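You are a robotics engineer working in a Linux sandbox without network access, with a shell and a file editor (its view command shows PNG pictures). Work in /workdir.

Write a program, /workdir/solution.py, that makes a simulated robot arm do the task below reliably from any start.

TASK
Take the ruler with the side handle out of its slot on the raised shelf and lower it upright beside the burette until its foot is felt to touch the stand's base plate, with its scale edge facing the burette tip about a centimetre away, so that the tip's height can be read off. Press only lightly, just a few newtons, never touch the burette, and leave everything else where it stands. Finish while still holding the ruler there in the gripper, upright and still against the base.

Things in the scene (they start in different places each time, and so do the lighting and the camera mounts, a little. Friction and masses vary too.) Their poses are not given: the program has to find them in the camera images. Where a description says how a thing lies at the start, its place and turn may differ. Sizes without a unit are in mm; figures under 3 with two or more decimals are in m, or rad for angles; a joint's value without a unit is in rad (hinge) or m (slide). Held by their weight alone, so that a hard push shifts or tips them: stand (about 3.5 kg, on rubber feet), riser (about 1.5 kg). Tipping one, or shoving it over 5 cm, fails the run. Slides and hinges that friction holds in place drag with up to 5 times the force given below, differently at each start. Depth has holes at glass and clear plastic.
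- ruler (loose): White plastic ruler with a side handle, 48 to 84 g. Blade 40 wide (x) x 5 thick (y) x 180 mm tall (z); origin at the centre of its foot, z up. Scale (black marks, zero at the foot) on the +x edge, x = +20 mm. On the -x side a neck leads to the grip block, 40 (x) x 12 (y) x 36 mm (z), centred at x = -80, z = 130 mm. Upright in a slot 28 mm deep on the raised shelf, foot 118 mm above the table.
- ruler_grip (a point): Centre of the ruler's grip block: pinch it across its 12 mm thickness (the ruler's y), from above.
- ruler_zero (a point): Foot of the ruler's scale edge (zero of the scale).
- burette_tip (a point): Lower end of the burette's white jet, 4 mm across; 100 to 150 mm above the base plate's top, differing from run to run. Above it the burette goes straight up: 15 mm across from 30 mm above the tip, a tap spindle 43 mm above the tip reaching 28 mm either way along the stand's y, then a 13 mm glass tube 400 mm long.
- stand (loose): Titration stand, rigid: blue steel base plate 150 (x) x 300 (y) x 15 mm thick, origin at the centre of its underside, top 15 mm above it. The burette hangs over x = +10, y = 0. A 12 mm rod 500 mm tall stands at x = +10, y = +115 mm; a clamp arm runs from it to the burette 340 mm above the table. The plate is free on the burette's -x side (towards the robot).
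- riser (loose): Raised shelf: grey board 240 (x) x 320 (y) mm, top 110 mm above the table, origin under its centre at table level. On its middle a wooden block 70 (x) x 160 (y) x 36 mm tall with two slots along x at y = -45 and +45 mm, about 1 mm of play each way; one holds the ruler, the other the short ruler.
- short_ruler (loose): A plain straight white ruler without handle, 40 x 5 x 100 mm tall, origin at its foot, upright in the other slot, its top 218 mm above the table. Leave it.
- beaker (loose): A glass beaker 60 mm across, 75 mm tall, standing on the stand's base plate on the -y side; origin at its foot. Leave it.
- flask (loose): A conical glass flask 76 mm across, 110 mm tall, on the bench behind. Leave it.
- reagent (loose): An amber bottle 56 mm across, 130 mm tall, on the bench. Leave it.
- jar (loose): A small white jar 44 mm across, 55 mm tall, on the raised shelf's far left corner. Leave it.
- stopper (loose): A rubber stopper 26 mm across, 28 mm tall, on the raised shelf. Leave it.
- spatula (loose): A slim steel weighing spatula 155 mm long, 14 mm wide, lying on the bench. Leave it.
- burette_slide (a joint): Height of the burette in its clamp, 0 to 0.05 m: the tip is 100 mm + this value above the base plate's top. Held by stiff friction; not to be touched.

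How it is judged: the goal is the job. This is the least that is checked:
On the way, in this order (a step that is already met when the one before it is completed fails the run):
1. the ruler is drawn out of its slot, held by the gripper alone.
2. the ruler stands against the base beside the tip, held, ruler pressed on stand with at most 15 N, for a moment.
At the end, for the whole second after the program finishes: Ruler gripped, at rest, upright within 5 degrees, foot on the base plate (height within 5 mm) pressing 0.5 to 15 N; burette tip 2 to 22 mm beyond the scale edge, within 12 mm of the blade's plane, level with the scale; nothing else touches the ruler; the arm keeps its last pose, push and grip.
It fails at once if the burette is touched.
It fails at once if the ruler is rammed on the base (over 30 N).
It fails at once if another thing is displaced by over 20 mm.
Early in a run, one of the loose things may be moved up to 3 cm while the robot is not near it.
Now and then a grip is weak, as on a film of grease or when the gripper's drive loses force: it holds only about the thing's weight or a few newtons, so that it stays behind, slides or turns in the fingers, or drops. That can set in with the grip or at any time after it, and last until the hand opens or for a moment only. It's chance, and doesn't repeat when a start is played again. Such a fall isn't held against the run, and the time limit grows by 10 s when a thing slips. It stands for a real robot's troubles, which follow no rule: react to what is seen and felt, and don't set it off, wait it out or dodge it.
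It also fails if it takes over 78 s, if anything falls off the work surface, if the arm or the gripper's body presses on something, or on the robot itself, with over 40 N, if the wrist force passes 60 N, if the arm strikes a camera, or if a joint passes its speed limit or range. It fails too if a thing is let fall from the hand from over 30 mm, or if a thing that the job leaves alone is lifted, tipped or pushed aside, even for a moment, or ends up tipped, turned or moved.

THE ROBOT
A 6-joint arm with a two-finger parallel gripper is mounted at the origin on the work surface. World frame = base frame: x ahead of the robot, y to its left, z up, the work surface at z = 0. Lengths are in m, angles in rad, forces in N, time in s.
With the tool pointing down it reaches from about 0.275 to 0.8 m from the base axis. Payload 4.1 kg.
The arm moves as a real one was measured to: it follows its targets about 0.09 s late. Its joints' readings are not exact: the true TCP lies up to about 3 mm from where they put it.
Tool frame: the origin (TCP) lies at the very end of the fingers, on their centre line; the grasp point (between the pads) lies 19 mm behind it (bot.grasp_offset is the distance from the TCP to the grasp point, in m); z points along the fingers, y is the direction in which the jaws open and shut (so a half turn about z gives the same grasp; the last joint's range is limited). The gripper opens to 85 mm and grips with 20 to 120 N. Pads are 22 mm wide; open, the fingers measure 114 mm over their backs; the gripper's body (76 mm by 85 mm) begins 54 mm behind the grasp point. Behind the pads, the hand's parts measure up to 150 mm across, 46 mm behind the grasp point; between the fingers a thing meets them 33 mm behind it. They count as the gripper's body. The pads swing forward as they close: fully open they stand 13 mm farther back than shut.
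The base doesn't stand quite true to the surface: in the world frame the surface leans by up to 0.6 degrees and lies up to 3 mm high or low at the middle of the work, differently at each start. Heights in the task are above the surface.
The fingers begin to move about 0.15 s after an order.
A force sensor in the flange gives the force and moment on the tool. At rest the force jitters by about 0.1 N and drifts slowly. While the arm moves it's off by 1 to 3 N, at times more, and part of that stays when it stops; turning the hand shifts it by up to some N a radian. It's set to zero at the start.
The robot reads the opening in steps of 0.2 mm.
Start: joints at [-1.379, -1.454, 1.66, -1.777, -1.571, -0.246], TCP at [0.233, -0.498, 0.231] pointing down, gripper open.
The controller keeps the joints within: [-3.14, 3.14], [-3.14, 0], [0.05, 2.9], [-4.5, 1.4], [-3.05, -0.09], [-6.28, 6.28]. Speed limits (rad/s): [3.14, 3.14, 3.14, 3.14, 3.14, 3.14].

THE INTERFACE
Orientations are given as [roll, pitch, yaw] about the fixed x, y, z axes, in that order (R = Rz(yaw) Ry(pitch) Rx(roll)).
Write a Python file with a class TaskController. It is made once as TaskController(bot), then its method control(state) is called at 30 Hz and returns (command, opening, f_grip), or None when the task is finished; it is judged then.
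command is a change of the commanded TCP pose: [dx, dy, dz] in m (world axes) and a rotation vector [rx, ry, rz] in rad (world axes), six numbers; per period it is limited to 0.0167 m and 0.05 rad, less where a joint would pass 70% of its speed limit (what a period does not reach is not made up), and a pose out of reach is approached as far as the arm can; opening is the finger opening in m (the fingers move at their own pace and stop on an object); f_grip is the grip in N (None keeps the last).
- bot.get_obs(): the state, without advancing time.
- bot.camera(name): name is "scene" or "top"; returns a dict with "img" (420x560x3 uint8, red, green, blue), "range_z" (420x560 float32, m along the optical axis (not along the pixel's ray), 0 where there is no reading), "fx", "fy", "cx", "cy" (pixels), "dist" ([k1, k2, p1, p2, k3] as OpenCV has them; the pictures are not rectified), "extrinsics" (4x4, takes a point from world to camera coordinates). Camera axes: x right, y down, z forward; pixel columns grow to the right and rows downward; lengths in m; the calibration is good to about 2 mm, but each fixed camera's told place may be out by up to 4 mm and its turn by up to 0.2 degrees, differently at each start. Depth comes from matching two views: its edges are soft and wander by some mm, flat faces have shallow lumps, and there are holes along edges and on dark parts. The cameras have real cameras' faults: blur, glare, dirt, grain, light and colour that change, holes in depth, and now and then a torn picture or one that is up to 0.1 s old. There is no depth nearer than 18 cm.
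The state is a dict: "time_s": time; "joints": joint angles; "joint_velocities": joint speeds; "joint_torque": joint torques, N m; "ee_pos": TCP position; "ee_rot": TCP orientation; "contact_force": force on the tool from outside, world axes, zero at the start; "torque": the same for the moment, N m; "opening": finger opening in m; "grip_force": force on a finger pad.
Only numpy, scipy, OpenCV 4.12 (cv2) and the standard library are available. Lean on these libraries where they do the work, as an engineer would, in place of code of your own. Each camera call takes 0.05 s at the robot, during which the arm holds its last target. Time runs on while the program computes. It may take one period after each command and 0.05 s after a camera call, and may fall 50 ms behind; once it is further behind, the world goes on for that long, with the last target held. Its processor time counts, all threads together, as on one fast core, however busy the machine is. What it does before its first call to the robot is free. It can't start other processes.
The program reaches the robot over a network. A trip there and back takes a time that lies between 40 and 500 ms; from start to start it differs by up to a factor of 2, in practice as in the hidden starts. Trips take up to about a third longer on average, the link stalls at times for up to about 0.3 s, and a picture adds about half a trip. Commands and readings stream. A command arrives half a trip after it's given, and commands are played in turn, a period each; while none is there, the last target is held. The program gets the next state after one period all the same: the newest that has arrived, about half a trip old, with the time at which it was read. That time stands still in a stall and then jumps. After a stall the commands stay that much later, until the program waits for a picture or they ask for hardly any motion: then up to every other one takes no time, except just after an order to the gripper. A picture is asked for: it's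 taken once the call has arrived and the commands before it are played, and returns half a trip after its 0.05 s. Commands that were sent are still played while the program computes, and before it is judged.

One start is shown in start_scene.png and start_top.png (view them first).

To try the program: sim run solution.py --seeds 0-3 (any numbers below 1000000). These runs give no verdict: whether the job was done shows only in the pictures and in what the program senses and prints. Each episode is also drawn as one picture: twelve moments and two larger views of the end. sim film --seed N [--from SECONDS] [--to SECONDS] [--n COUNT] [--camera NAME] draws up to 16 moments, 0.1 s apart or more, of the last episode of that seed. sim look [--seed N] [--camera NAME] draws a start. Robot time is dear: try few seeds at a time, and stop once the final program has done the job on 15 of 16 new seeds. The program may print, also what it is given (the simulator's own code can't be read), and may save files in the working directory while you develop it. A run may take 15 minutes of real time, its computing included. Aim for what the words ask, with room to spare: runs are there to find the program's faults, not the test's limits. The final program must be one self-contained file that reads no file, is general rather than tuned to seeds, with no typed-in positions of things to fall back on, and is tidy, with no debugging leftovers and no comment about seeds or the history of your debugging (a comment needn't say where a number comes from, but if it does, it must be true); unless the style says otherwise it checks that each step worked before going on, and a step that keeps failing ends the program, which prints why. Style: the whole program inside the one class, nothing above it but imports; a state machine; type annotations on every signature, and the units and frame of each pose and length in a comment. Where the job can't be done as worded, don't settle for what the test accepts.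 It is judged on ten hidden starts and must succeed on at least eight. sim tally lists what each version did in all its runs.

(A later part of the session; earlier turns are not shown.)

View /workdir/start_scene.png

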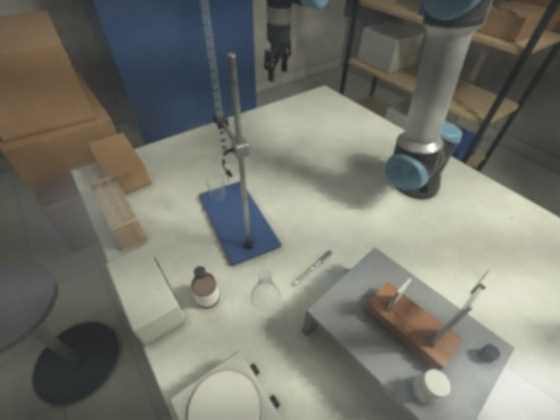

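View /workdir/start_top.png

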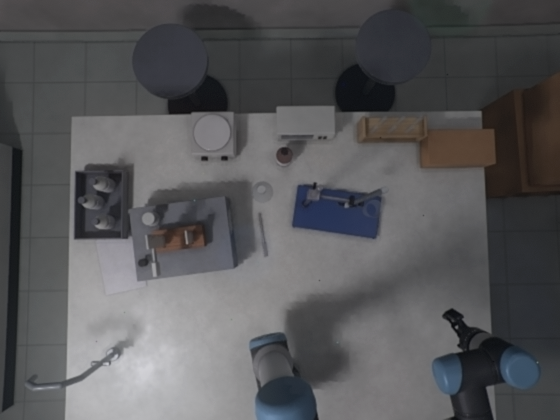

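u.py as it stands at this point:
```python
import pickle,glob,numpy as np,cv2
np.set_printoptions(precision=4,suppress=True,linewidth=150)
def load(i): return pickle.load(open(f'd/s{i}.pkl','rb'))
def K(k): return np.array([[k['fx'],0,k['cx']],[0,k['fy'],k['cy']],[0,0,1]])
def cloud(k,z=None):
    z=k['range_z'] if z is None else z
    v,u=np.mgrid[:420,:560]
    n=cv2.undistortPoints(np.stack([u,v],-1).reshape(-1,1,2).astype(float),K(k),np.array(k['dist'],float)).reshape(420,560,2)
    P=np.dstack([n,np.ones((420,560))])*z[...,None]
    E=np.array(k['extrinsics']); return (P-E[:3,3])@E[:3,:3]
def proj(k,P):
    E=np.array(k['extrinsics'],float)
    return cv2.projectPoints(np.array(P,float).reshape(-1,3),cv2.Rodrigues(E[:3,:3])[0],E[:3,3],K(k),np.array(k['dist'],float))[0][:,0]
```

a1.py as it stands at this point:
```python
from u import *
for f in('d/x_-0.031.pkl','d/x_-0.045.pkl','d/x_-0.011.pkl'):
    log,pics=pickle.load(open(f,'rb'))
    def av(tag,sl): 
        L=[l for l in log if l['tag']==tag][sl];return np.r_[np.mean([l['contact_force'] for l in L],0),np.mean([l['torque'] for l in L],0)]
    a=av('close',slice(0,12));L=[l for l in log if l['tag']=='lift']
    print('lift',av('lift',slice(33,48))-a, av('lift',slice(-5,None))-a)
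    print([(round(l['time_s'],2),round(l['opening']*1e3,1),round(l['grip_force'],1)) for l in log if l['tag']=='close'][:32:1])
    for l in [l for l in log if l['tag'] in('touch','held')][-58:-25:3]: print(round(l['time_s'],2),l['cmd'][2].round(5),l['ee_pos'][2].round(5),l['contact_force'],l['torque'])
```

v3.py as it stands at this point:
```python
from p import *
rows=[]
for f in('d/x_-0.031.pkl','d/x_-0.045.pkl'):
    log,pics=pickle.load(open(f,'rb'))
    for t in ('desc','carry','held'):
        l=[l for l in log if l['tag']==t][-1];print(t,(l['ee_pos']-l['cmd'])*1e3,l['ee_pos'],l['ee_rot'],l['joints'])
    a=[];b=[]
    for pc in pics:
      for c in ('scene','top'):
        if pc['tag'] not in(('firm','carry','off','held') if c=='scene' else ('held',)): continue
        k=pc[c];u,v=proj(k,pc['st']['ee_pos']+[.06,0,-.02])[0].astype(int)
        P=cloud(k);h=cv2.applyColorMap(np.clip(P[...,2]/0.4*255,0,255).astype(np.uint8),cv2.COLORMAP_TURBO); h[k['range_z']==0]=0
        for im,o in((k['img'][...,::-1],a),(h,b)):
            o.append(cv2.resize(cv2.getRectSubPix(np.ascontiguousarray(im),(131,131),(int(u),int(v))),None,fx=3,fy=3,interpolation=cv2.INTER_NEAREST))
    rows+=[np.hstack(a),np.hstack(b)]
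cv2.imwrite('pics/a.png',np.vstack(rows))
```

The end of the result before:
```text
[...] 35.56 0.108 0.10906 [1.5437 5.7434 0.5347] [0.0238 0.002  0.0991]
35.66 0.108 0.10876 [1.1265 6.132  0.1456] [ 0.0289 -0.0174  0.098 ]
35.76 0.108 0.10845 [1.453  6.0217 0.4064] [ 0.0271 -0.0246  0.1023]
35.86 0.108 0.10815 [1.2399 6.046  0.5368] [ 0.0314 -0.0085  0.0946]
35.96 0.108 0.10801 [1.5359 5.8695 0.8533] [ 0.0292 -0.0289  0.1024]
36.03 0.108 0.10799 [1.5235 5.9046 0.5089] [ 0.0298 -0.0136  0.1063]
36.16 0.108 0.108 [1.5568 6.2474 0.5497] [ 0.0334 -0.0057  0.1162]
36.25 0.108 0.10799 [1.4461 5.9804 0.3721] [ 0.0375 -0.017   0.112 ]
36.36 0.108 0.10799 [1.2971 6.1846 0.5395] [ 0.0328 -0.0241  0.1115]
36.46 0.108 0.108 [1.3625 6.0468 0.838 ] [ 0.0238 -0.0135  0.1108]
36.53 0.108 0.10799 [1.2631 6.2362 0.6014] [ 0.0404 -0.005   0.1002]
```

```bash
cd /workdir; cat > solution.py <<'E'
from collections import Counter, deque
from itertools import product
from types import SimpleNamespace
from typing import Any, Generator, Optional, Sequence

import cv2
import numpy as np
from scipy.interpolate import CubicHermiteSpline, PchipInterpolator
from scipy.ndimage import gaussian_filter1d
from scipy.optimize import least_squares
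from scipy.spatial.transform import Rotation


class TaskController:
    """Stands the handled ruler on the titration stand's plate, beside the burette tip.

    Units are m, rad, N, N m and s unless a comment says otherwise (px = image pixels).
    A pose is [x, y, z, roll, pitch, yaw]. Poses and points are in the bench frame unless
    a comment names another one. Frames, all with z up:
      bench                the world frame, levelled so that the work surface is z = 0
      hand                 origin at the grasp point, y across the jaws, x towards the blade
      ruler, stand, riser  as in the task description

    Each state is a generator that yields once per control period and returns the next state:
      survey -> approach -> grasp -> draw -> carry -> inspect -> lower -> touch <-> align -> done
    A weak grip on the plate leads to regrip, a ruler that has swung in the fingers to
    straighten, and a ruler that has left them back to approach.
    """

    Pose = np.ndarray
    Box = tuple[tuple[float, float, float], tuple[float, float, float]]  # low and high corner, m
    State = Generator[None, None, str]

    class Failure(Exception):
        """The job cannot go on; the message says why."""

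    PERIOD = 1 / 30  # s

    # Stand frame, m
    PLATE = ((-0.075, -0.150, 0.0), (0.075, 0.150, 0.015))
    PLATE_TOP = 0.015
    BURETTE = np.array([[0.010, 0.0, 0.115], [0.010, 0.0, 0.600]])  # ends of its axis
    ROD = np.array([0.010, 0.115, 0.0])
    # Riser frame, m
    BOARD = ((-0.120, -0.160, 0.100), (0.120, 0.160, 0.110))
    BLOCK = ((-0.035, -0.080, 0.110), (0.035, 0.080, 0.146))
    SLOT_Y, SLOT_FLOOR = 0.045, 0.118
    # Ruler frame, m
    BLADE = ((-0.020, -0.0025, 0.0), (0.020, 0.0025, 0.180))
    GRIP = np.array([-0.080, 0.0, 0.130])

    # Burette axis to scale edge, m: about 1 cm of air beside the jet, clear of the 15 mm tube
    GAP = 0.014
    TRAVEL_Z = 0.330  # m, bench frame: the hand's height between riser and stand
    OPEN, AJAR, PINCH_MIN = 0.050, 0.026, 0.008  # m, finger openings
    SOFT_GRIP, FIRM_GRIP = 20.0, 80.0  # N
    PRESS = 4.0  # N, foot on plate
    STIFFNESS = 7500.0  # N/m, arm and gripped ruler against a hard surface
    MAX_TURN = np.radians(15)  # rad, turn in the fingers that tilting the hand makes up for
    MAX_VISITS = 8  # entries into one state before the program gives up

    def __init__(self, bot: Any) -> None:
        self.bot = bot
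        self.obs: dict[str, Any] = {}
        self.wrenches: deque[np.ndarray] = deque(maxlen=10)  # latest [N, N m], world axes
        self.bench = np.eye(4)  # bench frame in the world frame
        self.cameras: dict[str, np.ndarray] = {}  # bench frame in each camera's frame
        self.sent: Optional[np.ndarray] = None  # commanded tool frame in the world frame
        self.target: Optional[np.ndarray] = None  # wanted pose of the hand
        self.opening, self.grip = self.OPEN, self.SOFT_GRIP
        self.stand: Optional[np.ndarray] = None  # pose of the stand
        self.riser = np.zeros(6)  # pose of the riser
        self.riser_shift = np.zeros(6)  # both cameras' mean riser pose less the scene camera's
        self.rest = np.zeros(6)  # pose of the ruler where it stands to be grasped
        self.in_hand = np.eye(4)  # ruler frame in the hand frame
        self.free_force = 0.0  # N, world z reading with the foot clear of any surface
        self.states = {step.__name__: step for step in (
            self.survey, self.approach, self.grasp, self.draw, self.carry, self.inspect,
            self.lower, self.touch, self.align, self.regrip, self.straighten)}
        self.visits: Counter[str] = Counter()
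        self.state = "survey"
        self.running = self.survey()

    def control(self, state: dict[str, Any]) -> Optional[tuple[np.ndarray, float, float]]:
        self.obs = state
        self.wrenches.append(np.r_[state["contact_force"], state["torque"]])
        if self.sent is None:
            self.sent = self._matrix(np.r_[state["ee_pos"], state["ee_rot"]])
        try:
            while self.state != "done":
                try:
                    next(self.running)
                    return self._command(), self.opening, self.grip
                except StopIteration as finished:
                    self._enter(finished.value)
        except self.Failure as failure:
            print(f"Giving up in state '{self.state}': {failure}")
        return None

    def _enter(self, state: str) -> None:
        self.visits[state] += 1
        if self.visits[state] > self.MAX_VISITS:
            raise self.Failure(f"'{state}' was tried {self.MAX_VISITS} times without success")
        self.state = state
        if state != "done":
            self.running = self.states[state]()

    def _report(self, message: str) -> None:
        print(f"{self.obs['time_s']:5.1f} s {self.state}: {message}")

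    # ------------------------------------------------------------------ states

    def survey(self) -> State:
        """Level both cameras on the work surface, then find the stand and the riser."""
        yield
        pictures = {name: self.bot.camera(name) for name in ("top", "scene")}
        surfaces = []
        for name, picture in pictures.items():
            told = np.array(picture["extrinsics"], float)
            surfaces.append(self._surface(self._view(picture, told)))
            self.cameras[name] = told @ self._matrix(surfaces[-1])
        self.bench = self._matrix(np.mean(surfaces, axis=0))
        self.target = self._hand_pose(self.sent)
        views = {name: self._view(pictures[name], self.cameras[name]) for name in pictures}
        top, scene = (self._find_riser(view) for view in views.values())
        if top is None or scene is None or np.linalg.norm((top - scene)[:2]) > 0.022:
            self._report("the cameras do not agree on the riser")
            return "survey"
        self.riser, self.riser_shift = (top + scene) / 2, (top - scene) / 2
        rest = self._find_slotted_ruler(views["top"])
        if rest is None or not self._update_stand(views):
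            self._report("the ruler or the stand is not seen")
            return "survey"
        self.rest = rest
        return "approach"

    def approach(self) -> State:
        """Hover over the handle, look again in case things were moved, and straddle it."""
        self.opening, self.grip = self.OPEN, self.SOFT_GRIP
        yield from self._swing_to(self._aloft(self._offset(self.rest, self.GRIP)))
        for _ in range(3):
            views = yield from self._look()
            riser = self._find_riser(views["scene"])
            if riser is not None:
                self.riser = riser + self.riser_shift
                rest = self._find_slotted_ruler(views["scene"])
                if rest is not None:
                    break
        else:
            raise self.Failure("the ruler is neither in the fingers nor seen in a slot")
        self._update_stand(views)
        self.rest = rest
        handle = self._offset(rest, self.GRIP)
        if not (yield from self._move([self._aloft(handle), handle], limit=10.0)):
            self._report("the fingers met something on the way down")
            return "approach"
        return "grasp"

    def grasp(self) -> State:
        """Pinch softly, give way sideways until the ruler stands free, then grip and test."""
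        yield from self._settle()
        yield from self._wait(0.2)
        unloaded = self._wrench(8)
        self.free_force = unloaded[2]
        self.opening, self.grip = 0.0, self.SOFT_GRIP
        for _ in range(45):
            yield
            if self.obs["opening"] < 0.014:
                break
        yield from self._wait(0.1)
        axes = self._matrix(self.target)
        calm = 0
        for _ in range(90):
            moment = (self._wrench(2) - unloaded)[3:] @ axes[:3, 0]  # N m about the hand's x
            calm = calm + 1 if abs(moment) < 0.12 else 0
            if calm >= 5:
                break
            self.target[:3] += axes[:3, 1] * np.clip(0.003 * moment, -0.004, 0.004) * self.PERIOD
            yield
        if not self._pinched():
            self._report("the fingers closed on nothing")
            return "approach"
        self.grip = self.FIRM_GRIP
        seat = self.target.copy()
        holds = yield from self._push_down(6.0, 0.004)
        yield from self._move([seat])
        if not (holds and self._firm()):
            self._report("the grip is weak, taking a new one")
            self.opening = self.AJAR
            yield from self._wait(0.5)
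            return "grasp"
        self.in_hand = self._matrix(np.r_[-self.GRIP, 0.0, 0.0, 0.0])
        return "draw"

    def draw(self) -> State:
        """Lift the ruler straight up, slowly while its foot is still between wood."""
        seat = self.target.copy()
        if not (yield from self._move([self._offset(seat, (0, 0, 0.034))], speed=0.04, limit=14.0)):
            self._report("the ruler is stuck")
            yield from self._move([seat], speed=0.04)
            self.opening = self.AJAR
            yield from self._wait(0.5)
            return "grasp"
        return "carry"

    def carry(self) -> State:
        """Back out over the riser and bring the ruler before the stand, well above the plate."""
        back = -0.160 - self._relative(self.riser, self.target)[0]  # m along the riser's x
        lead = [self._aloft(self._offset(self.target, (back, 0, 0)))]
        yield from self._swing_to(self._station(0.060, 0.060), lead)
        return "inspect"

    def inspect(self) -> State:
        """See how the ruler sits in the fingers before it comes near the burette."""
        if not (yield from self._measure()):
            return "approach"
        return "straighten" if self._badly_held() else "lower"

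    def lower(self) -> State:
        """Bring the foot just above the plate, still some way back from the burette."""
        near = self._station(0.022, 0.008)
        if (yield from self._move([near], speed=0.08, limit=8.0)):
            if not (yield from self._measure()):
                return "approach"
            if self._distance(near, self._station(0.022, 0.008)) < 0.015 and self._firm():
                yield from self._move([self._station(0.022, 0.004)], speed=0.02)
                yield from self._tare()
                return "touch"
        self._report("the ruler has slipped")
        yield from self._back_off()
        return "inspect"

    def touch(self) -> State:
        """Creep down until the plate is felt, and settle on a light press."""
        if (yield from self._push_down(1.5, 0.011)):
            for _ in range(4):
                yield from self._settle()
                error = self._press() - self.PRESS
                if abs(error) < 1.0 and self._firm():
                    return "align"
                self.target[2] += error / self.STIFFNESS
                yield from self._wait(0.2)
        self._report("the grip does not bear the press")
        return "regrip" if self._pinched() else "approach"

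    def align(self) -> State:
        """With the foot on the plate, finish if the ruler stands right, or else shift it."""
        if not (yield from self._measure()):
            return "approach"
        ruler = self._relative(self.stand, self._ruler())  # stand frame
        gap = self.BURETTE[0, 0] - ruler[0] - self.BLADE[1][0]  # m, at the foot
        gap -= 0.125 * np.sin(ruler[4])  # m, at the tip's middle height
        self._report(f"gap {gap * 1e3:.1f} mm, aside {ruler[1] * 1e3:.1f} mm, "
                     f"lean {np.degrees(ruler[4]):.1f} deg, press {self._press():.1f} N")
        if abs(ruler[4]) > np.radians(6) or ruler[2] > self.PLATE_TOP + 0.006:
            yield from self._back_off()
            return "inspect"
        if not self._firm():
            return "regrip"
        if abs(gap - self.GAP) < 0.003 and abs(ruler[1]) < 0.005 and abs(ruler[4]) < np.radians(2):
            return "done" if abs(self._press() - self.PRESS) < 2.0 else "touch"
        # The foot is felt on the plate, which tells its height better than the cameras do.
        foot = self._ruler()
        foot[2] = self.PLATE_TOP + self.BLADE[1][0] * abs(np.sin(foot[4]))
        self.in_hand = np.linalg.inv(self._matrix(self.target)) @ self._matrix(foot)
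        raised = self.target + [0, 0, 0.003, 0, 0, 0]
        if not (yield from self._move([raised, self._station(0.0, 0.003)], speed=0.025, limit=12.0)):
            self._report("the foot caught on something")
            yield from self._back_off()
            return "inspect"
        yield from self._tare()
        return "touch"

    def regrip(self) -> State:
        """Renew a weak grip while the foot is on the plate, too briefly for the ruler to topple."""
        if not (yield from self._measure()):
            return "approach"
        ruler = self._ruler()
        if abs(ruler[4]) < np.radians(4) and ruler[2] < self.PLATE_TOP + 0.004:
            self.opening = self.AJAR
            yield from self._wait(0.1)
            self.opening = 0.0
            yield from self._wait(0.7)
        yield from self._back_off()
        return "inspect"

    def straighten(self) -> State:
        """Swing the ruler upright against the far side of the riser's block, and set it down."""
        self._report("standing the ruler against the block for a new grip")
        self.grip = self.SOFT_GRIP
        face, block_top, board_top = self.BLOCK[1][0], self.BLOCK[1][2], self.BLOCK[0][2]
        lane = 0.010 * np.sign(self._relative(self.riser, self.rest)[1])  # m, riser's y
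        pivot = np.linalg.inv(self.in_hand)[:3, 3]  # the grasp point, ruler frame
        outline = np.array([(x, 0.0, z) for x in np.linspace(-0.02, 0.02, 21)
                            for z in np.linspace(0.0, 0.04, 21)]) - pivot  # the blade's lower end
        path, reach = [], 0.0
        for turn in np.radians(np.arange(0, 67, 6)):
            swung = Rotation.from_euler("y", turn).apply(outline)
            reach = max(reach, -swung[:, 2].min())  # m below the grasp point
            height = board_top + 0.007 + reach
            behind = swung[swung[:, 2] < max(block_top - height, swung[:, 2].min() + 0.002), 0].min()
            path.insert(0, self._offset(self.riser, (face - behind, lane, height)))
        start = self._offset(path[0], (0.010, 0, 0))
        yield from self._swing_to(self._aloft(self._offset(self.riser, (-0.160, lane, 0))))
        if not self._pinched():
            return "approach"
        if not (yield from self._move([self._aloft(start), start] + path, limit=15.0)):
            raise self.Failure("the ruler would not swing upright against the block")
        yield from self._tare()
        yield from self._push_down(1.5, 0.011, speed=0.003)
        self.opening = self.AJAR
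        yield from self._wait(0.5)
        foot = self._offset(self.riser, (face + self.BLADE[1][0], lane, board_top))
        yield from self._move([self._offset(foot, self.GRIP)], speed=0.03)
        return "grasp"

    # ------------------------------------------------------------------ hand and ruler

    def _pinched(self) -> bool:
        return self.obs["opening"] > self.PINCH_MIN

    def _firm(self) -> bool:
        return self._pinched() and self.obs["grip_force"] > 0.5 * self.grip

    def _badly_held(self) -> bool:
        held = self._pose(self.in_hand)
        slide = np.linalg.inv(self.in_hand)[:3, 3] - self.GRIP  # m, ruler frame
        self._report(f"turned {np.degrees(held[4]):.1f} deg in the fingers, "
                     f"{np.linalg.norm(slide[::2]) * 1e3:.0f} mm off the handle's centre")
        return abs(held[4]) > self.MAX_TURN or np.abs(slide[::2]).max() > 0.018 or not self._firm()

    def _ruler(self) -> Pose:
        """Pose of the held ruler."""
        return self._pose(self._matrix(self.target) @ self.in_hand)

    def _station(self, back: float, up: float) -> Pose:
        """Hand pose that holds the ruler upright `back` and `up` (m, stand frame) from its goal."""
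        x = self.BURETTE[0, 0] - self.GAP - self.BLADE[1][0] - back
        foot = self._offset(self.stand, (x, 0, self.PLATE_TOP + up))
        return self._pose(self._matrix(foot) @ np.linalg.inv(self.in_hand))

    def _wrench(self, count: int) -> np.ndarray:
        """Mean of the last `count` wrist readings: force (N) and moment (N m), world axes."""
        return np.mean(list(self.wrenches)[-count:], axis=0)

    def _press(self) -> float:
        """Upward force on the ruler's foot, N."""
        return self._wrench(6)[2] - self.free_force

    # ------------------------------------------------------------------ motion

    def _tool(self) -> np.ndarray:
        """Tool frame in the hand frame."""
        return self._matrix([0, 0, -self.bot.grasp_offset, np.pi, 0, 0])

    def _hand_pose(self, tool: np.ndarray) -> Pose:
        """Hand pose for a tool frame given in the world frame."""
        return self._pose(np.linalg.inv(self.bench) @ tool @ np.linalg.inv(self._tool()))

    def _measured(self) -> Pose:
        return self._hand_pose(self._matrix(np.r_[self.obs["ee_pos"], self.obs["ee_rot"]]))

    def _command(self) -> np.ndarray:
        """Change of the commanded tool pose (m and rad, world axes) that leads to the target."""
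        if self.target is None:
            return np.zeros(6)
        tool = self.bench @ self._matrix(self.target) @ self._tool()
        turn = Rotation.from_matrix(tool[:3, :3] @ self.sent[:3, :3].T).as_rotvec()
        shift = tool[:3, 3] - self.sent[:3, 3]
        self.sent = tool
        return np.r_[shift, turn]

    def _wait(self, seconds: float) -> Generator[None, None, None]:
        for _ in range(round(seconds / self.PERIOD)):
            yield

    def _settle(self) -> Generator[None, None, None]:
        """Wait until the readings show the arm at rest on its target."""
        recent: deque[tuple[float, np.ndarray]] = deque(maxlen=5)
        for _ in range(60):
            yield
            now, pose = self.obs["time_s"], self._measured()
            if not recent or now > recent[-1][0]:
                recent.append((now, pose))
            still = len(recent) == recent.maxlen and self._distance(pose, recent[0][1]) < 0.0001
            if still and self._distance(pose, self.target) < 0.003:
                return
        raise self.Failure("the arm does not reach its target")

    def _tare(self) -> Generator[None, None, None]:
        yield from self._settle()
        yield from self._wait(0.15)
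        self.free_force = self._wrench(10)[2]

    def _move(self, poses: Sequence[Pose], speed: float = 0.25,
              limit: float = 25.0) -> Generator[None, None, bool]:
        """Glide through hand poses at about `speed` (m/s), in cylinder coordinates about the base.

        Stops and returns False if the wrist force changes by more than `limit` (N).
        """
        knots = np.array([self.target, *poses])
        knots[:, 0], knots[:, 1] = np.hypot(*knots[:, :2].T), np.arctan2(knots[:, 1], knots[:, 0])
        lengths = np.linalg.norm(np.diff(knots, axis=0) * [1, knots[:, 0].mean(), 1, 0.2, 0.2, 0.2], axis=1)
        spans = np.maximum(lengths / speed, np.sqrt(6 * lengths / 0.9))  # s; at most 0.9 m/s^2
        times = np.r_[0.0, np.cumsum(np.maximum(spans, self.PERIOD))]
        slopes = PchipInterpolator(times, knots)(times, 1)
        slopes[[0, -1]] = 0.0
        count = int(np.ceil(times[-1] / self.PERIOD))
        start = self._wrench(3)[:3]
        for radius, azimuth, *others in CubicHermiteSpline(times, knots, slopes)(
                np.linspace(0.0, times[-1], count + 1)[1:]):
            if np.linalg.norm(self._wrench(2)[:3] - start) > limit:
                yield from self._retreat_to(self._measured())
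                return False
            self.target = np.r_[radius * np.cos(azimuth), radius * np.sin(azimuth), others]
            yield
        return True

    def _retreat_to(self, pose: Pose) -> Generator[None, None, None]:
        """Take back the commands that ran on past `pose`, at up to 6 mm a period."""
        count = int(self._distance(self.target, pose) / 0.006) + 2
        for self.target in np.linspace(self.target, pose, count)[1:]:
            yield

    def _aloft(self, pose: Pose) -> Pose:
        """The untilted hand pose at travel height over `pose`."""
        return np.array([pose[0], pose[1], self.TRAVEL_Z, 0.0, 0.0, pose[5]])

    def _swing_to(self, goal: Pose, lead: Sequence[Pose] = ()) -> Generator[None, None, None]:
        """Rise, pass through `lead`, and go round to `goal` on an arc inside the stand's rod."""
        rod = np.hypot(*self._offset(self.stand, self.ROD)[:2])  # m from the base axis
        radius = np.clip(rod - 0.160, 0.290, 0.360)  # m from the base axis
        path = [self._aloft(self.target), *lead]
        if self._distance(path[-1], self._aloft(goal)) > 0.120:
            for end in (path[-1], goal):
                path.append(self._aloft(end))
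                path[-1][:2] *= radius / np.hypot(*end[:2])
        if not (yield from self._move(path + [goal])):
            raise self.Failure("the arm ran into something")

    def _back_off(self) -> Generator[None, None, None]:
        """Withdraw from the burette, away and then up, to where the ruler is inspected."""
        away = self.target + np.r_[self._matrix(self.stand)[:3, :3] @ [-0.020, 0, 0.003], 0, 0, 0]
        clear = self._offset(self.stand, (-0.164, 0, 0.205))
        if not (yield from self._move([away, clear], speed=0.10)):
            raise self.Failure("the ruler is caught on the stand")

    def _push_down(self, force: float, travel: float,
                   speed: float = 0.0018) -> Generator[None, None, bool]:
        """Creep down at `speed` (m/s) until `force` (N) is felt; False if not within `travel` (m)."""
        floor = self.target[2] - travel
        while self.target[2] > floor:
            if self._wrench(3)[2] - self.free_force > force:
                return True
            self.target[2] -= speed * self.PERIOD
            yield
        yield from self._settle()
        return self._press() > force

    # ------------------------------------------------------------------ finding things

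    def _look(self) -> Generator[None, None, dict[str, SimpleNamespace]]:
        yield from self._settle()
        return {name: self._view(self.bot.camera(name), frame) for name, frame in self.cameras.items()}

    def _measure(self) -> Generator[None, None, bool]:
        """Update the stand's pose and the ruler's in the hand; False if the ruler is gone."""
        for _ in range(4):
            views = yield from self._look()
            if not self._pinched():
                self._report("the ruler has left the fingers")
                return False
            ruler = self._find_held_ruler(views) if self._update_stand(views) else None
            if ruler is not None:
                self.in_hand = np.linalg.inv(self._matrix(self.target)) @ self._matrix(ruler)
                yield from self._wait(0.2)
                return True
            self._report("no clear view, looking again")
        raise self.Failure("the stand and the held ruler cannot be made out")

    def _surface(self, view: SimpleNamespace) -> Pose:
        """Pose of the work surface in the frame of the view's points."""
        points = view.points[::4, ::4][view.valid[::4, ::4]]
        points = points[(np.abs(points[:, 2]) < 0.02) & (np.hypot(*points[:, :2].T) < 0.8) & (points[:, 0] > 0.15)]
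        design = np.c_[points[:, :2], np.ones(len(points))]
        along_x, along_y, height = least_squares(
            lambda plane: design @ plane - points[:, 2], np.zeros(3), jac=lambda _: design,
            loss="cauchy", f_scale=0.002).x
        return np.array([0.0, 0.0, height, along_y, -along_x, 0.0])

    def _find_rectangle(self, view: SimpleNamespace, mask: np.ndarray, box: Box) -> Optional[Pose]:
        """Rough pose of the patch of `mask` that best has the footprint of `box` (long along y)."""
        kernel = np.ones((3, 3), np.uint8)
        mask = cv2.morphologyEx((mask & view.valid).astype(np.uint8), cv2.MORPH_OPEN, kernel)
        count, labels, stats, _ = cv2.connectedComponentsWithStats(cv2.dilate(mask, kernel, iterations=2))
        best, least = None, 0.060  # m of misfit in width and length together
        for label in np.flatnonzero(stats[1:, cv2.CC_STAT_AREA] > 800) + 1:
            patch = view.points[(labels == label) & (mask > 0), :2].astype(np.float32)
            centre, size, angle = cv2.minAreaRect(patch)
            yaw = np.radians(angle + 90 * (size[0] > size[1]))
            misfit = np.abs(np.sort(size) - np.subtract(box[1], box[0])[:2]).sum()
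            if misfit < least:
                best, least = np.r_[centre, 0, 0, 0, (yaw + np.pi / 2) % np.pi - np.pi / 2], misfit
        return best

    def _find_riser(self, view: SimpleNamespace) -> Optional[Pose]:
        """Pose of the riser from the board's outline in depth and the block's in colour."""
        height = view.points[..., 2]
        rough = self._find_rectangle(view, (height > 0.098) & (height < 0.160), self.BOARD)
        if rough is None:
            return None
        raised = self._fill(np.clip(height / self.BOARD[1][2], 0, 1), view.valid)
        cues = [self._cue(view, self.BOARD, rough, raised, 0.10, 0.6, height > 0.130),
                self._cue(view, self.BLOCK, rough, -view.blue, 0.04, 0.4, height > 0.165)]
        pose, _, support = self._fit(cues, rough, {0: 0.02, 1: 0.02, 5: 0.1})
        return pose if support > 0.35 else None

    def _find_slotted_ruler(self, view: SimpleNamespace) -> Optional[Pose]:
        """Pose of the ruler in whichever slot has a handle beside it."""
        points = view.points[view.valid & (view.points[..., 2] > 0.2)]
        best, most = None, 10
        for y in (-self.SLOT_Y, self.SLOT_Y):
            rest = self._offset(self.riser, (0, y, self.SLOT_FLOOR))
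            local = self._apply(np.linalg.inv(self._matrix(rest)), points)
            count = np.all(np.abs(local - self.GRIP) < [0.030, 0.020, 0.025], axis=1).sum()
            if count > most:
                best, most = rest, count
        return best

    def _update_stand(self, views: dict[str, SimpleNamespace]) -> bool:
        """Find the stand by its blue plate, and shift the views so that they agree on it."""
        top = views["top"]
        rough = self._find_rectangle(top, (top.blue > 0.4) & (top.points[..., 2] < 0.035), self.PLATE)
        guesses = [guess for guess in (rough, self.stand) if guess is not None]
        found = []
        for view in (top, views["scene"]):
            fits = [self._fit([self._cue(view, self.PLATE, guess, view.blue, 0.08, 0.3,
                                         view.points[..., 2] > 0.045)], guess, {0: 0.03, 1: 0.03, 5: 0.1})
                    for guess in guesses]
            pose, swell, support = max(fits, key=lambda fit: fit[2], default=(None, None, 0.0))
            if support < 0.35:
                return False
            view.blue_swell = swell[0]
            found.append(pose)
            guesses = [pose]
        if np.linalg.norm((found[0] - found[1])[:2]) > 0.022:
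            return False
        self.stand = np.mean(found, axis=0)
        for view, pose in zip((top, views["scene"]), found):
            shift = self._matrix(pose) @ np.linalg.inv(self._matrix(self.stand))
            view.frame = view.frame @ shift
            view.points = self._apply(np.linalg.inv(shift), view.points)
        return True

    def _find_held_ruler(self, views: dict[str, SimpleNamespace]) -> Optional[Pose]:
        """Pose of the ruler, which lies in the plane midway between the pads."""
        scene, hand = views["scene"], self._matrix(self.target)
        local = self._apply(np.linalg.inv(hand), scene.points)  # hand frame
        eye = np.linalg.inv(scene.frame @ hand)[:3, 3]  # hand frame
        # How far each reading has come from the bench towards the plane: 1 on the blade, 0 on the bench.
        eye_z, height = np.linalg.inv(scene.frame)[2, 3], scene.points[..., 2]
        crossing = eye[1] / np.maximum(eye[1] - local[..., 1], 1e-3)  # share of the ray's length
        plane_z = np.maximum(eye_z + crossing * (height - eye_z), 0.03)
        on_plane = self._fill(np.clip(height / plane_z, 0, 1), scene.valid)
        in_front = scene.valid & (local[..., 1] > 0.020)
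        pose = self._match_blade(scene, np.where(in_front, 0.0, on_plane - 0.5), hand)
        if pose is None:
            return None
        blade = self._apply(np.linalg.inv(self._matrix(pose)), scene.points[scene.valid])  # ruler frame
        face = blade[np.all(np.abs(blade - [0, 0, 0.095]) < [0.014, 0.015, 0.070], axis=1), 1]
        if len(face) < 40:
            return None
        pose = self._offset(pose, (0, np.median(face) - self.BLADE[1][1], 0))
        cues = []
        for view in views.values():
            aside = self._apply(np.linalg.inv(hand), view.points)
            other = (np.abs(aside[..., 1]) > 0.020) | (aside[..., 2] > 0.080)
            cues.append(self._cue(view, self.BLADE, pose, -view.blue, 0.10, 0.4, other, -view.blue_swell, 0.3))
            if view is scene:
                cues.append(self._cue(view, self.BLADE, pose, on_plane, 0.12, 0.9, other, 0.0, 0.4, lowest=0.045))
        for cue in cues:
            self._mask_burette(cue)
        pose, _, support = self._fit(cues, pose, {0: 0.010, 1: 0.001, 2: 0.010, 4: 0.1})
        return pose if support > 0.2 else None

    def _match_blade(self, view: SimpleNamespace, score: np.ndarray, hand: np.ndarray) -> Optional[Pose]:
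        """Rough ruler pose: the turn and slide in the fingers that best fit `score` (+-0.5 per pixel)."""
        cell, slide = 0.002, 14  # m; cells searched either way
        x, z = np.meshgrid(np.arange(-70, 85) * cell, np.arange(-105, 70) * cell)  # hand frame
        grid = np.dstack([x, np.zeros_like(x), z])
        placed = self._apply(hand, grid)
        pixels = self._project(view, placed).astype(np.float32)
        plane = cv2.remap(score.astype(np.float32), pixels, None, cv2.INTER_LINEAR)
        plane[placed[..., 2] < 0.030] = 0.0
        best, most = None, 0.25  # share of a perfect match
        for turn in np.radians(np.arange(-24, 82, 3)):
            spin = Rotation.from_euler("y", turn).as_matrix()
            ruler = grid[slide:-slide, slide:-slide] @ spin + self.GRIP  # ruler frame
            outside = np.maximum(np.abs(ruler[..., 0]) - 0.020, np.abs(ruler[..., 2] - 0.090) - 0.090)
            template = np.select([outside < 0, outside < 0.012], [1.0, -1.0]).astype(np.float32)
            _, peak, _, (column, row) = cv2.minMaxLoc(cv2.matchTemplate(plane, template, cv2.TM_CCORR))
            peak /= 0.5 * np.abs(template).sum()
            if peak > most:
                foot = np.array([column - slide, 0, row - slide]) * cell - spin @ self.GRIP  # hand frame
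                best, most = self._pose(hand @ self._matrix(np.r_[foot, 0, turn, 0])), peak
        return best

    def _mask_burette(self, cue: SimpleNamespace) -> None:
        """Keep a cue off the burette, which is glass and so does not show in depth."""
        ends = self._project(cue.view, self._apply(self._matrix(self.stand), self.BURETTE))
        cv2.line(cue.nearest, *(tuple(map(int, end.round())) for end in ends), 0.0, 9)

    # ------------------------------------------------------------------ pictures and outline fitting

    def _view(self, picture: dict[str, Any], frame: np.ndarray) -> SimpleNamespace:
        """A picture with a 3-D point per pixel, in the frame whose pose in the camera's is `frame`."""
        lens = np.array([[picture["fx"], 0, picture["cx"]], [0, picture["fy"], picture["cy"]], [0, 0, 1]])
        distortion, depth = np.array(picture["dist"], float), picture["range_z"]
        rays, _ = cv2.initInverseRectificationMap(lens, distortion, np.eye(3), np.eye(3), depth.shape[::-1],
                                                  cv2.CV_32FC2)
        points = self._apply(np.linalg.inv(frame), np.dstack([rays * depth[..., None], depth]))
        colour = np.log(picture["img"].astype(np.float32) + 10)
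        blue = colour[..., 2] - colour[..., 0]
        valid = depth > 0
        blue -= np.median(blue[valid & (np.abs(points[..., 2]) < 0.010)])  # the bench counts as neutral
        return SimpleNamespace(lens=lens, distortion=distortion, frame=frame, depth=depth, valid=valid,
                               points=points, blue=blue, blue_swell=0.0)

    def _project(self, view: SimpleNamespace, points: np.ndarray) -> np.ndarray:
        """Pixel positions (px) of bench points."""
        seen = self._apply(view.frame, points).reshape(-1, 3)
        pixels, _ = cv2.projectPoints(seen, np.zeros(3), np.zeros(3), view.lens, view.distortion)
        return pixels.reshape(*points.shape[:-1], 2)

    @staticmethod
    def _fill(image: np.ndarray, valid: np.ndarray) -> np.ndarray:
        """The image with its holes filled from their surroundings."""
        weight = valid.astype(np.float32)
        known = image.astype(np.float32) * weight
        return np.where(valid, known, cv2.GaussianBlur(known, (0, 0), 1) / (cv2.GaussianBlur(weight, (0, 0), 1) + 1e-6))

    def _cue(self, view: SimpleNamespace, box: Box, pose: Pose, image: np.ndarray, contrast: float,
             noise: float, other: np.ndarray, swell: float = 0.0, swell_noise: float = 1.5,
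             lowest: float = -1.0) -> SimpleNamespace:
        """The outline of a box at about `pose`, to be matched to where `image` falls off outwards.

        contrast: least fall per px that counts as an edge; noise: scatter of the edges, px;
        other: pixels of things that may hide the box; swell, swell_noise: how much blur is expected
        to widen the outline, px; lowest: bench height below which the outline is left out, m.
        """
        corners, frame = np.array(box), self._matrix(pose)
        eye = np.linalg.inv(view.frame @ frame)[:3, 3]  # the box's frame, like the points
        facing = [eye < corners[0], eye > corners[1]]
        points, tangents = [], []
        for axis, first, second in product(range(3), (0, 1), (0, 1)):
            i, j = (axis + 1) % 3, (axis + 2) % 3
            if facing[first][i] != facing[second][j]:
                for along in np.arange(corners[0, axis] + 0.005, corners[1, axis] - 0.003, 0.005):
                    points.append(np.roll([along, corners[first, i], corners[second, j]], axis))
                    tangents.append(np.eye(3)[axis])
        keep = self._apply(frame, np.array(points))[:, 2] > lowest
        nearest = cv2.erode(np.where(other & view.valid, view.depth, 9.0).astype(np.float32), np.ones((7, 7)))
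        return SimpleNamespace(view=view, image=image.astype(np.float32), points=np.array(points)[keep],
                               tangents=np.array(tangents)[keep], centre=corners.mean(axis=0), nearest=nearest,
                               contrast=contrast, noise=noise, swell=swell, swell_noise=swell_noise)

    def _edges(self, cue: SimpleNamespace, pose: Pose, reach: float) -> tuple[np.ndarray, np.ndarray, np.ndarray]:
        """Outline points with an edge within `reach` (px), their image normals and distances to it (px)."""
        frame = self._matrix(pose)
        points = self._apply(frame, cue.points)
        pixels = self._project(cue.view, points)
        along = self._project(cue.view, self._apply(frame, cue.points + 0.001 * cue.tangents)) - pixels
        along /= np.linalg.norm(along, axis=1, keepdims=True)
        normals = along[:, ::-1] * [1, -1]
        outwards = pixels - self._project(cue.view, self._apply(frame, cue.centre))
        normals *= np.sign(np.sum(outwards * normals, axis=1, keepdims=True))
        step = 0.125  # px
        offsets = np.arange(-reach - 1, reach + 1 + step, step)
        lines = pixels[:, None] + offsets[:, None] * normals[:, None]
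        profiles = np.mean([cv2.remap(cue.image, (lines + side * along[:, None]).astype(np.float32), None,
                                      cv2.INTER_LINEAR, borderMode=cv2.BORDER_REPLICATE) for side in (-1, 0, 1)], axis=0)
        fall = -gaussian_filter1d(profiles, 0.7 / step, axis=1, order=1, mode="nearest") / step
        distances = offsets[fall.argmax(axis=1)]
        nearest = cv2.remap(cue.nearest, pixels[:, None].astype(np.float32), None, cv2.INTER_NEAREST)[:, 0]
        visible = nearest > self._apply(cue.view.frame, points)[:, 2] - 0.020
        found = visible & (fall.max(axis=1) > cue.contrast) & (np.abs(distances) < reach)
        return cue.points[found], normals[found], distances[found]

    def _fit(self, cues: Sequence[SimpleNamespace], guess: Pose,
             spread: dict[int, float]) -> tuple[Pose, np.ndarray, float]:
        """Fit outlines to edges, freeing the pose entries in `spread` (index: prior width, m or rad).

        Returns the pose, each cue's swell (px) and the share of outline points that lie on an edge.
        """
        free, widths = list(spread), np.r_[list(spread.values()), [cue.swell_noise for cue in cues]]
        prior = np.r_[guess[free], [cue.swell for cue in cues]]
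        pose, estimate = guess.copy(), prior.copy()
        for reach in (6.0, 3.5, 3.0):
            rows, misses = [], []
            for index, cue in enumerate(cues):
                points, normals, distances = self._edges(cue, pose, reach)
                if len(points) == 0:
                    continue
                nudged = [pose] + [pose + 1e-4 * np.eye(6)[entry] for entry in free]
                pixels = self._project(cue.view, np.array([self._apply(self._matrix(p), points) for p in nudged]))
                slopes = np.sum((pixels[1:] - pixels[0]) * normals, axis=2).T / 1e-4
                rows.append(np.c_[slopes, np.tile(np.eye(len(cues))[index], (len(points), 1))] / cue.noise)
                misses.append((distances - estimate[len(free) + index]) / cue.noise)
            if not rows:
                return guess, estimate[len(free):], 0.0
            design, miss = np.vstack(rows) * widths, np.concatenate(misses)
            pull = (estimate - prior) / widths
            solution = least_squares(lambda step: np.r_[np.arcsinh(design @ step - miss), 2 * (pull + step)],
                                     np.zeros(len(prior)), method="lm")
            estimate += solution.x * widths
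            pose[free] = estimate[:len(free)]
        on_edge = np.sum(np.abs(design @ solution.x - miss) < 2.0)
        return pose, estimate[len(free):], on_edge / sum(len(cue.points) for cue in cues)

    # ------------------------------------------------------------------ poses

    @staticmethod
    def _matrix(pose: Sequence[float]) -> np.ndarray:
        matrix = np.eye(4)
        matrix[:3, :3], matrix[:3, 3] = Rotation.from_euler("xyz", pose[3:]).as_matrix(), pose[:3]
        return matrix

    @staticmethod
    def _pose(matrix: np.ndarray) -> Pose:
        return np.r_[matrix[:3, 3], Rotation.from_matrix(matrix[:3, :3]).as_euler("xyz")]

    @staticmethod
    def _apply(matrix: np.ndarray, points: np.ndarray) -> np.ndarray:
        return points @ matrix[:3, :3].T + matrix[:3, 3]

    @staticmethod
    def _distance(first: Pose, second: Pose) -> float:
        """Distance between two poses' origins, m."""
        return float(np.linalg.norm((first - second)[:3]))

    def _offset(self, pose: Pose, shift: Sequence[float]) -> Pose:
        """`pose` moved by `shift` (m) along its own axes."""
        return np.r_[self._apply(self._matrix(pose), np.asarray(shift, float)), pose[3:]]

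    def _relative(self, base: Pose, pose: Pose) -> Pose:
        """`pose` in the frame of `base`."""
        return self._pose(np.linalg.inv(self._matrix(base)) @ self._matrix(pose))
E
cat > off.py <<'E'
from u import *
import time
from solution import TaskController as T
class Bot:
    grasp_offset=.0187
    def camera(s,n): return s.p[n]
class Dbg(T):
    quiet=False
    def _fit(s,cues,guess,spread):
        r=super()._fit(cues,guess,spread); s.last=(cues,r[0])
        if not s.quiet: print('     fit',len(cues),(r[0]-guess)[[0,1,2]]*1e3,np.degrees(r[0][4:]),r[1],round(r[2],2),[len(s._edges(c,r[0],3)[0]) for c in cues])
        return r
    def drawfit(s):
        cues,p=s.last;out=[]
        for c in cues:
            px=s._project(c.view,s._apply(s._matrix(p),c.points));ce=px.mean(0).round().astype(int)
            im=cv2.getRectSubPix(c.image,(81,81),(int(ce[0]),int(ce[1])));im=cv2.cvtColor(cv2.resize(cv2.normalize(im,None,0,255,cv2.NORM_MINMAX).astype(np.uint8),None,fx=4,fy=4,interpolation=cv2.INTER_NEAREST),cv2.COLOR_GRAY2BGR)
            f=lambda q:tuple(((q-ce+40.5)*4).astype(int))
            for q in px: cv2.circle(im,f(q),1,(0,255,0),-1)
            P,n,d=s._edges(c,p,3)
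            if len(P):
                for q in s._project(c.view,s._apply(s._matrix(p),P))+n*d[:,None]: cv2.circle(im,f(q),1,(0,0,255),-1)
            out.append(im)
        return np.hstack(out)
def start(pic,st):
    b=Bot();b.p=pic;c=Dbg(b);c.obs=st;c.sent=c._matrix(np.r_[st['ee_pos'],st['ee_rot']]);g=c.survey();next(g)
    t=time.process_time()
    try: next(g)
    except StopIteration as e: print(e.value,'%.2fs'%(time.process_time()-t),c.stand*1e3,c.riser*1e3,c.riser_shift*1e3)
    return c
if __name__=='__main__':
  for i in range(6):
    D=load(i);start({n:D[n][0] for n in('top','scene')},D['st'])
  ims=[]
  for f in('d/x_-0.031.pkl','d/x_-0.045.pkl'):
    log,pics=pickle.load(open(f,'rb'));c=start(pics[0],pics[0]['st'])
    for pc in pics:
        v={n:c._view(pc[n],c.cameras[n]) for n in c.cameras};c.obs=pc['st'];c.target=c._measured();print(pc['tag'])
        if pc['tag']=='hover': print(c._find_riser(v['scene'])+c.riser_shift-c.riser,c._find_slotted_ruler(v['scene']),c._update_stand(v))
        if pc['tag'] in('off','held'):
            t=time.process_time();print(c._update_stand(v));r=c._find_held_ruler(v);print(time.process_time()-t,c._relative(c.stand,r)*1e3,c._relative(c.target,r)*1e3);ims.append(c.drawfit())
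  cv2.imwrite('pics/a.png',np.vstack(ims))
E
OMP_NUM_THREADS=1 python3 off.py
```

View /workdir/pics/a.png

```text
     fit 2 [-0.3674 -2.9654  0.    ] [0.     6.3252] [0.0587 0.026 ] 0.79 [222, 48]
     fit 2 [2.8973 0.6675 0.    ] [0.     6.4363] [ 0.2033 -0.3869] 0.9 [202, 91]
     fit 1 [-0.0145  0.3344  0.    ] [  0.     -22.4703] [-0.2677] 0.66 [125]
     fit 1 [-7.949  -5.7077  0.    ] [  0.     -22.4269] [-0.9532] 0.79 [158]
approach 0.29s [ 533.7338 -339.6893    0.        0.        0.     -391.8013] [550.6986 293.4714   0.       0.       0.     111.3652] [ 4.7195  0.4762  0.      0.      0.     -0.9702]
     fit 2 [-0.8089 -1.9188  0.    ] [0.     1.0327] [ 0.109  -0.0547] 0.77 [222, 82]
     fit 2 [1.8706 1.7448 0.    ] [0.     0.8893] [-0.4655 -0.7167] 0.83 [204, 79]
     fit 1 [ 0.6146 -0.2682  0.    ] [ 0.     12.3897] [-0.213] 0.89 [168]
     fit 1 [ 7.3309 -4.176   0.    ] [ 0.     12.3386] [-1.6861] 0.79 [151]
approach 0.27s [ 489.5004 -218.0835    0.        0.        0.      215.7948] [551.8406 197.6763   0.       0.       0.      16.7726] [-3.1835  3.1855  0.      0.      0.      1.2522]
     fit 2 [-0.4128 -2.1163  0.    ] [0.     6.7094] [0.2339 0.8142] 0.73 [213, 71]
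     fit 2 [ 2.9849 -0.0856  0.    ] [0.     6.4011] [-0.3707 -0.7858] 0.84 [210, 84]
     fit 1 [-0.2694  0.5362  0.    ] [  0.     -19.5759] [-0.7572] 0.66 [122]
     fit 1 [-3.1247  8.643   0.    ] [  0.    -19.334] [-1.5167] 0.83 [150]
approach 0.27s [ 522.5812 -359.8859    0.        0.        0.     -339.5525] [497.1816 277.2802   0.       0.       0.     114.4113] [ 2.0338 -1.5541  0.      0.      0.      2.6903]
     fit 2 [-2.3968 -1.3177  0.    ] [ 0.     10.0124] [ 0.3512 -0.1628] 0.75 [213, 66]
     fit 2 [1.8872 0.8875 0.    ] [ 0.     10.4037] [-0.0026 -0.4214] 0.86 [207, 89]
     fit 1 [1.3182 1.37   0.    ] [ 0.     -1.3294] [-0.5072] 0.87 [162]
     fit 1 [0.4645 2.3411 0.    ] [ 0.     -1.2227] [-1.6078] 0.79 [144]
approach 0.27s [ 525.3515 -231.5554    0.        0.        0.      -22.271 ] [566.3231 246.528    0.       0.       0.     178.1641] [ 0.21   -2.0727  0.      0.      0.     -3.4153]
     fit 2 [-0.441  -0.2316  0.    ] [ 0.   26.06] [-0.0941 -0.8672] 0.79 [222, 79]
     fit 2 [2.3073 1.4866 0.    ] [ 0.     26.3488] [-0.0205 -0.1729] 0.78 [201, 89]
     fit 1 [1.6217 0.2566 0.    ] [  0.     -20.0573] [-0.4706] 0.71 [132]
     fit 1 [-3.5377 -4.5374  0.    ] [  0.     -19.6514] [-1.2589] 0.7 [140]
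approach 0.30s [ 529.4723 -243.9637    0.        0.        0.     -346.5233] [507.9586 216.8088   0.       0.       0.     457.3531] [ 2.3322  2.1963  0.      0.      0.     -2.5197]
     fit 2 [-0.4765 -1.2058  0.    ] [  0.     -12.5119] [-0.1175  0.0827] 0.82 [218, 74]
     fit 2 [3.1595 2.8781 0.    ] [  0.     -13.0212] [ 0.4445 -0.9351] 0.63 [196, 81]
     fit 1 [ 1.9768 -0.3305  0.    ] [  0.     -12.5746] [-0.539] 0.7 [128]
     fit 1 [ 2.4403 -5.305   0.    ] [  0.     -12.0863] [-1.0302] 0.61 [113]
approach 0.28s [ 590.7249 -171.9901    0.        0.        0.     -215.2072] [ 580.3395  178.9249    0.        0.        0.     -222.8178] [-0.1111 -0.2642  0.      0.      0.      4.4445]
     fit 2 [ 0.5223 -2.7565  0.    ] [0.     6.4967] [0.1183 0.0636] 0.73 [222, 44]
     fit 2 [2.2135 0.2794 0.    ] [0.     6.2654] [ 0.1789 -0.4143] 0.89 [201, 91]
     fit 1 [-0.1737  0.0746  0.    ] [  0.     -22.4679] [-0.2812] 0.64 [122]
     fit 1 [-7.6919 -5.485   0.    ] [  0.     -22.3948] [-0.9473] 0.77 [159]
approach 0.26s [ 533.7456 -339.5164    0.        0.        0.     -391.501 ] [550.6943 293.7443   0.       0.       0.     111.3705] [4.7071 0.6417 0.     0.     0.     2.0191]
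start
hover
     fit 2 [2.4936 0.0461 0.    ] [0.    6.408] [ 0.1363 -0.5018] 0.89 [200, 90]
     fit 1 [-1.0906  1.0097  0.    ] [  0.     -22.5145] [-0.4471] 0.63 [120]
     fit 1 [3.7517 3.2968 0.    ] [  0.    -22.508] [-0.4464] 0.63 [120]
     fit 1 [-7.8772 -5.3061  0.    ] [  0.     -22.4523] [-1.1199] 0.82 [155]
[0.0001 0.0001 0.     0.     0.     0.0025] [0.5457 0.3385 0.118  0.     0.     0.1114] True
desc
firm
lift
carry
off
     fit 1 [ 0.2141 -0.213   0.    ] [  0.     -22.5779] [-0.3521] 0.44 [86]
     fit 1 [4.0123 2.4862 0.    ] [  0.     -22.5421] [-0.3508] 0.44 [86]
     fit 1 [-8.0466 -6.4387  0.    ] [  0.     -22.5382] [-0.927] 0.64 [125]
True
     fit 3 [-0.9875  0.0366 -5.6502] [  0.775  -22.4915] [ 0.456   1.1169 -0.0133] 0.6 [53, 19, 80]
0.14095075999999995 [-53.9632  -0.7158  52.7519  -6.964   13.5255   0.8499] [  75.0511   -2.8548 -125.6487    0.0011   17.5066    0.1219]
held
     fit 1 [-1.044   0.3251  0.    ] [  0.    -22.468] [-0.3507] 0.45 [89]
     fit 1 [4.0019 3.2442 0.    ] [  0.     -22.4951] [-0.3643] 0.44 [88]
     fit 1 [-8.2546 -6.2646  0.    ] [  0.    -22.663] [-0.8933] 0.62 [117]
True
     fit 3 [ -1.6737   0.1382 -10.886 ] [  0.0705 -22.4891] [0.425  0.999  0.0186] 0.61 [51, 27, 67]
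0.14224631 [-51.7053  -1.5423  15.8192  -8.1074   1.231    1.3336] [  76.3334   -2.9735 -124.8797    0.0002    7.4174    0.0601]
     fit 2 [-1.8289 -2.1176  0.    ] [0.     6.5895] [0.3041 0.6797] 0.73 [213, 73]
     fit 2 [3.753  1.2286 0.    ] [0.     6.6025] [-0.3892 -0.8124] 0.84 [209, 84]
     fit 1 [0.1162 1.3741 0.    ] [  0.     -19.5658] [-0.7615] 0.67 [122]
     fit 1 [-3.1203  8.4453  0.    ] [  0.     -19.3286] [-1.5103] 0.82 [148]
approach 0.26s [ 522.59   -359.8136    0.        0.        0.     -339.4173] [497.377  276.9936   0.       0.       0.     115.1216] [ 2.1667 -1.8855  0.      0.      0.     -0.1133]
start
hover
     fit 2 [3.6685 0.5567 0.    ] [0.     6.5838] [-0.3156 -0.8008] 0.84 [208, 83]
     fit 1 [1.0182 0.1429 0.    ] [  0.     -19.5743] [-0.7876] 0.66 [121]
     fit 1 [ 1.3681 -4.2792  0.    ] [  0.     -19.5839] [-0.7946] 0.66 [121]
     fit 1 [-2.8649  8.6707  0.    ] [  0.     -19.3893] [-1.5215] 0.83 [149]
[ 0.0001 -0.0001  0.      0.      0.     -0.0003] [0.4922 0.3217 0.118  0.     0.     0.1151] True
desc
firm
lift
carry
off
     fit 1 [-0.8491  0.6217  0.    ] [  0.    -19.876] [-0.8149] 0.47 [87]
     fit 1 [ 1.2572 -4.0264  0.    ] [  0.     -19.8186] [-0.8063] 0.47 [87]
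     fit 1 [-2.7063  8.0064  0.    ] [  0.     -19.4041] [-1.4552] 0.66 [120]
True
     fit 3 [ 5.6413 -0.0049  0.0986] [  0.1891 -19.4985] [0.9269 1.5813 0.2438] 0.59 [53, 17, 79]
0.13712455000000023 [-54.4911   2.4517  55.1583  -8.7082   3.3011   2.4718] [  74.4071    2.097  -127.8989   -0.0119    4.2754   -0.4186]
held
     fit 1 [0.0744 0.7588 0.    ] [  0.     -19.5459] [-0.8055] 0.48 [89]
     fit 1 [ 1.657  -4.1177  0.    ] [  0.     -19.5556] [-0.8119] 0.48 [89]
     fit 1 [-3.1768  8.2879  0.    ] [  0.     -19.4283] [-1.4943] 0.64 [116]
True
     fit 3 [ 5.8087  0.02   -5.8157] [  0.0323 -19.5006] [0.8715 1.5445 0.3771] 0.6 [53, 25, 66]
0.13927812000000017 [-53.7919   2.1481  18.7248  -9.9752   0.5634  -0.2353] [  74.5401    2.4506 -125.82     -0.0136    3.3915   -0.4883]
```

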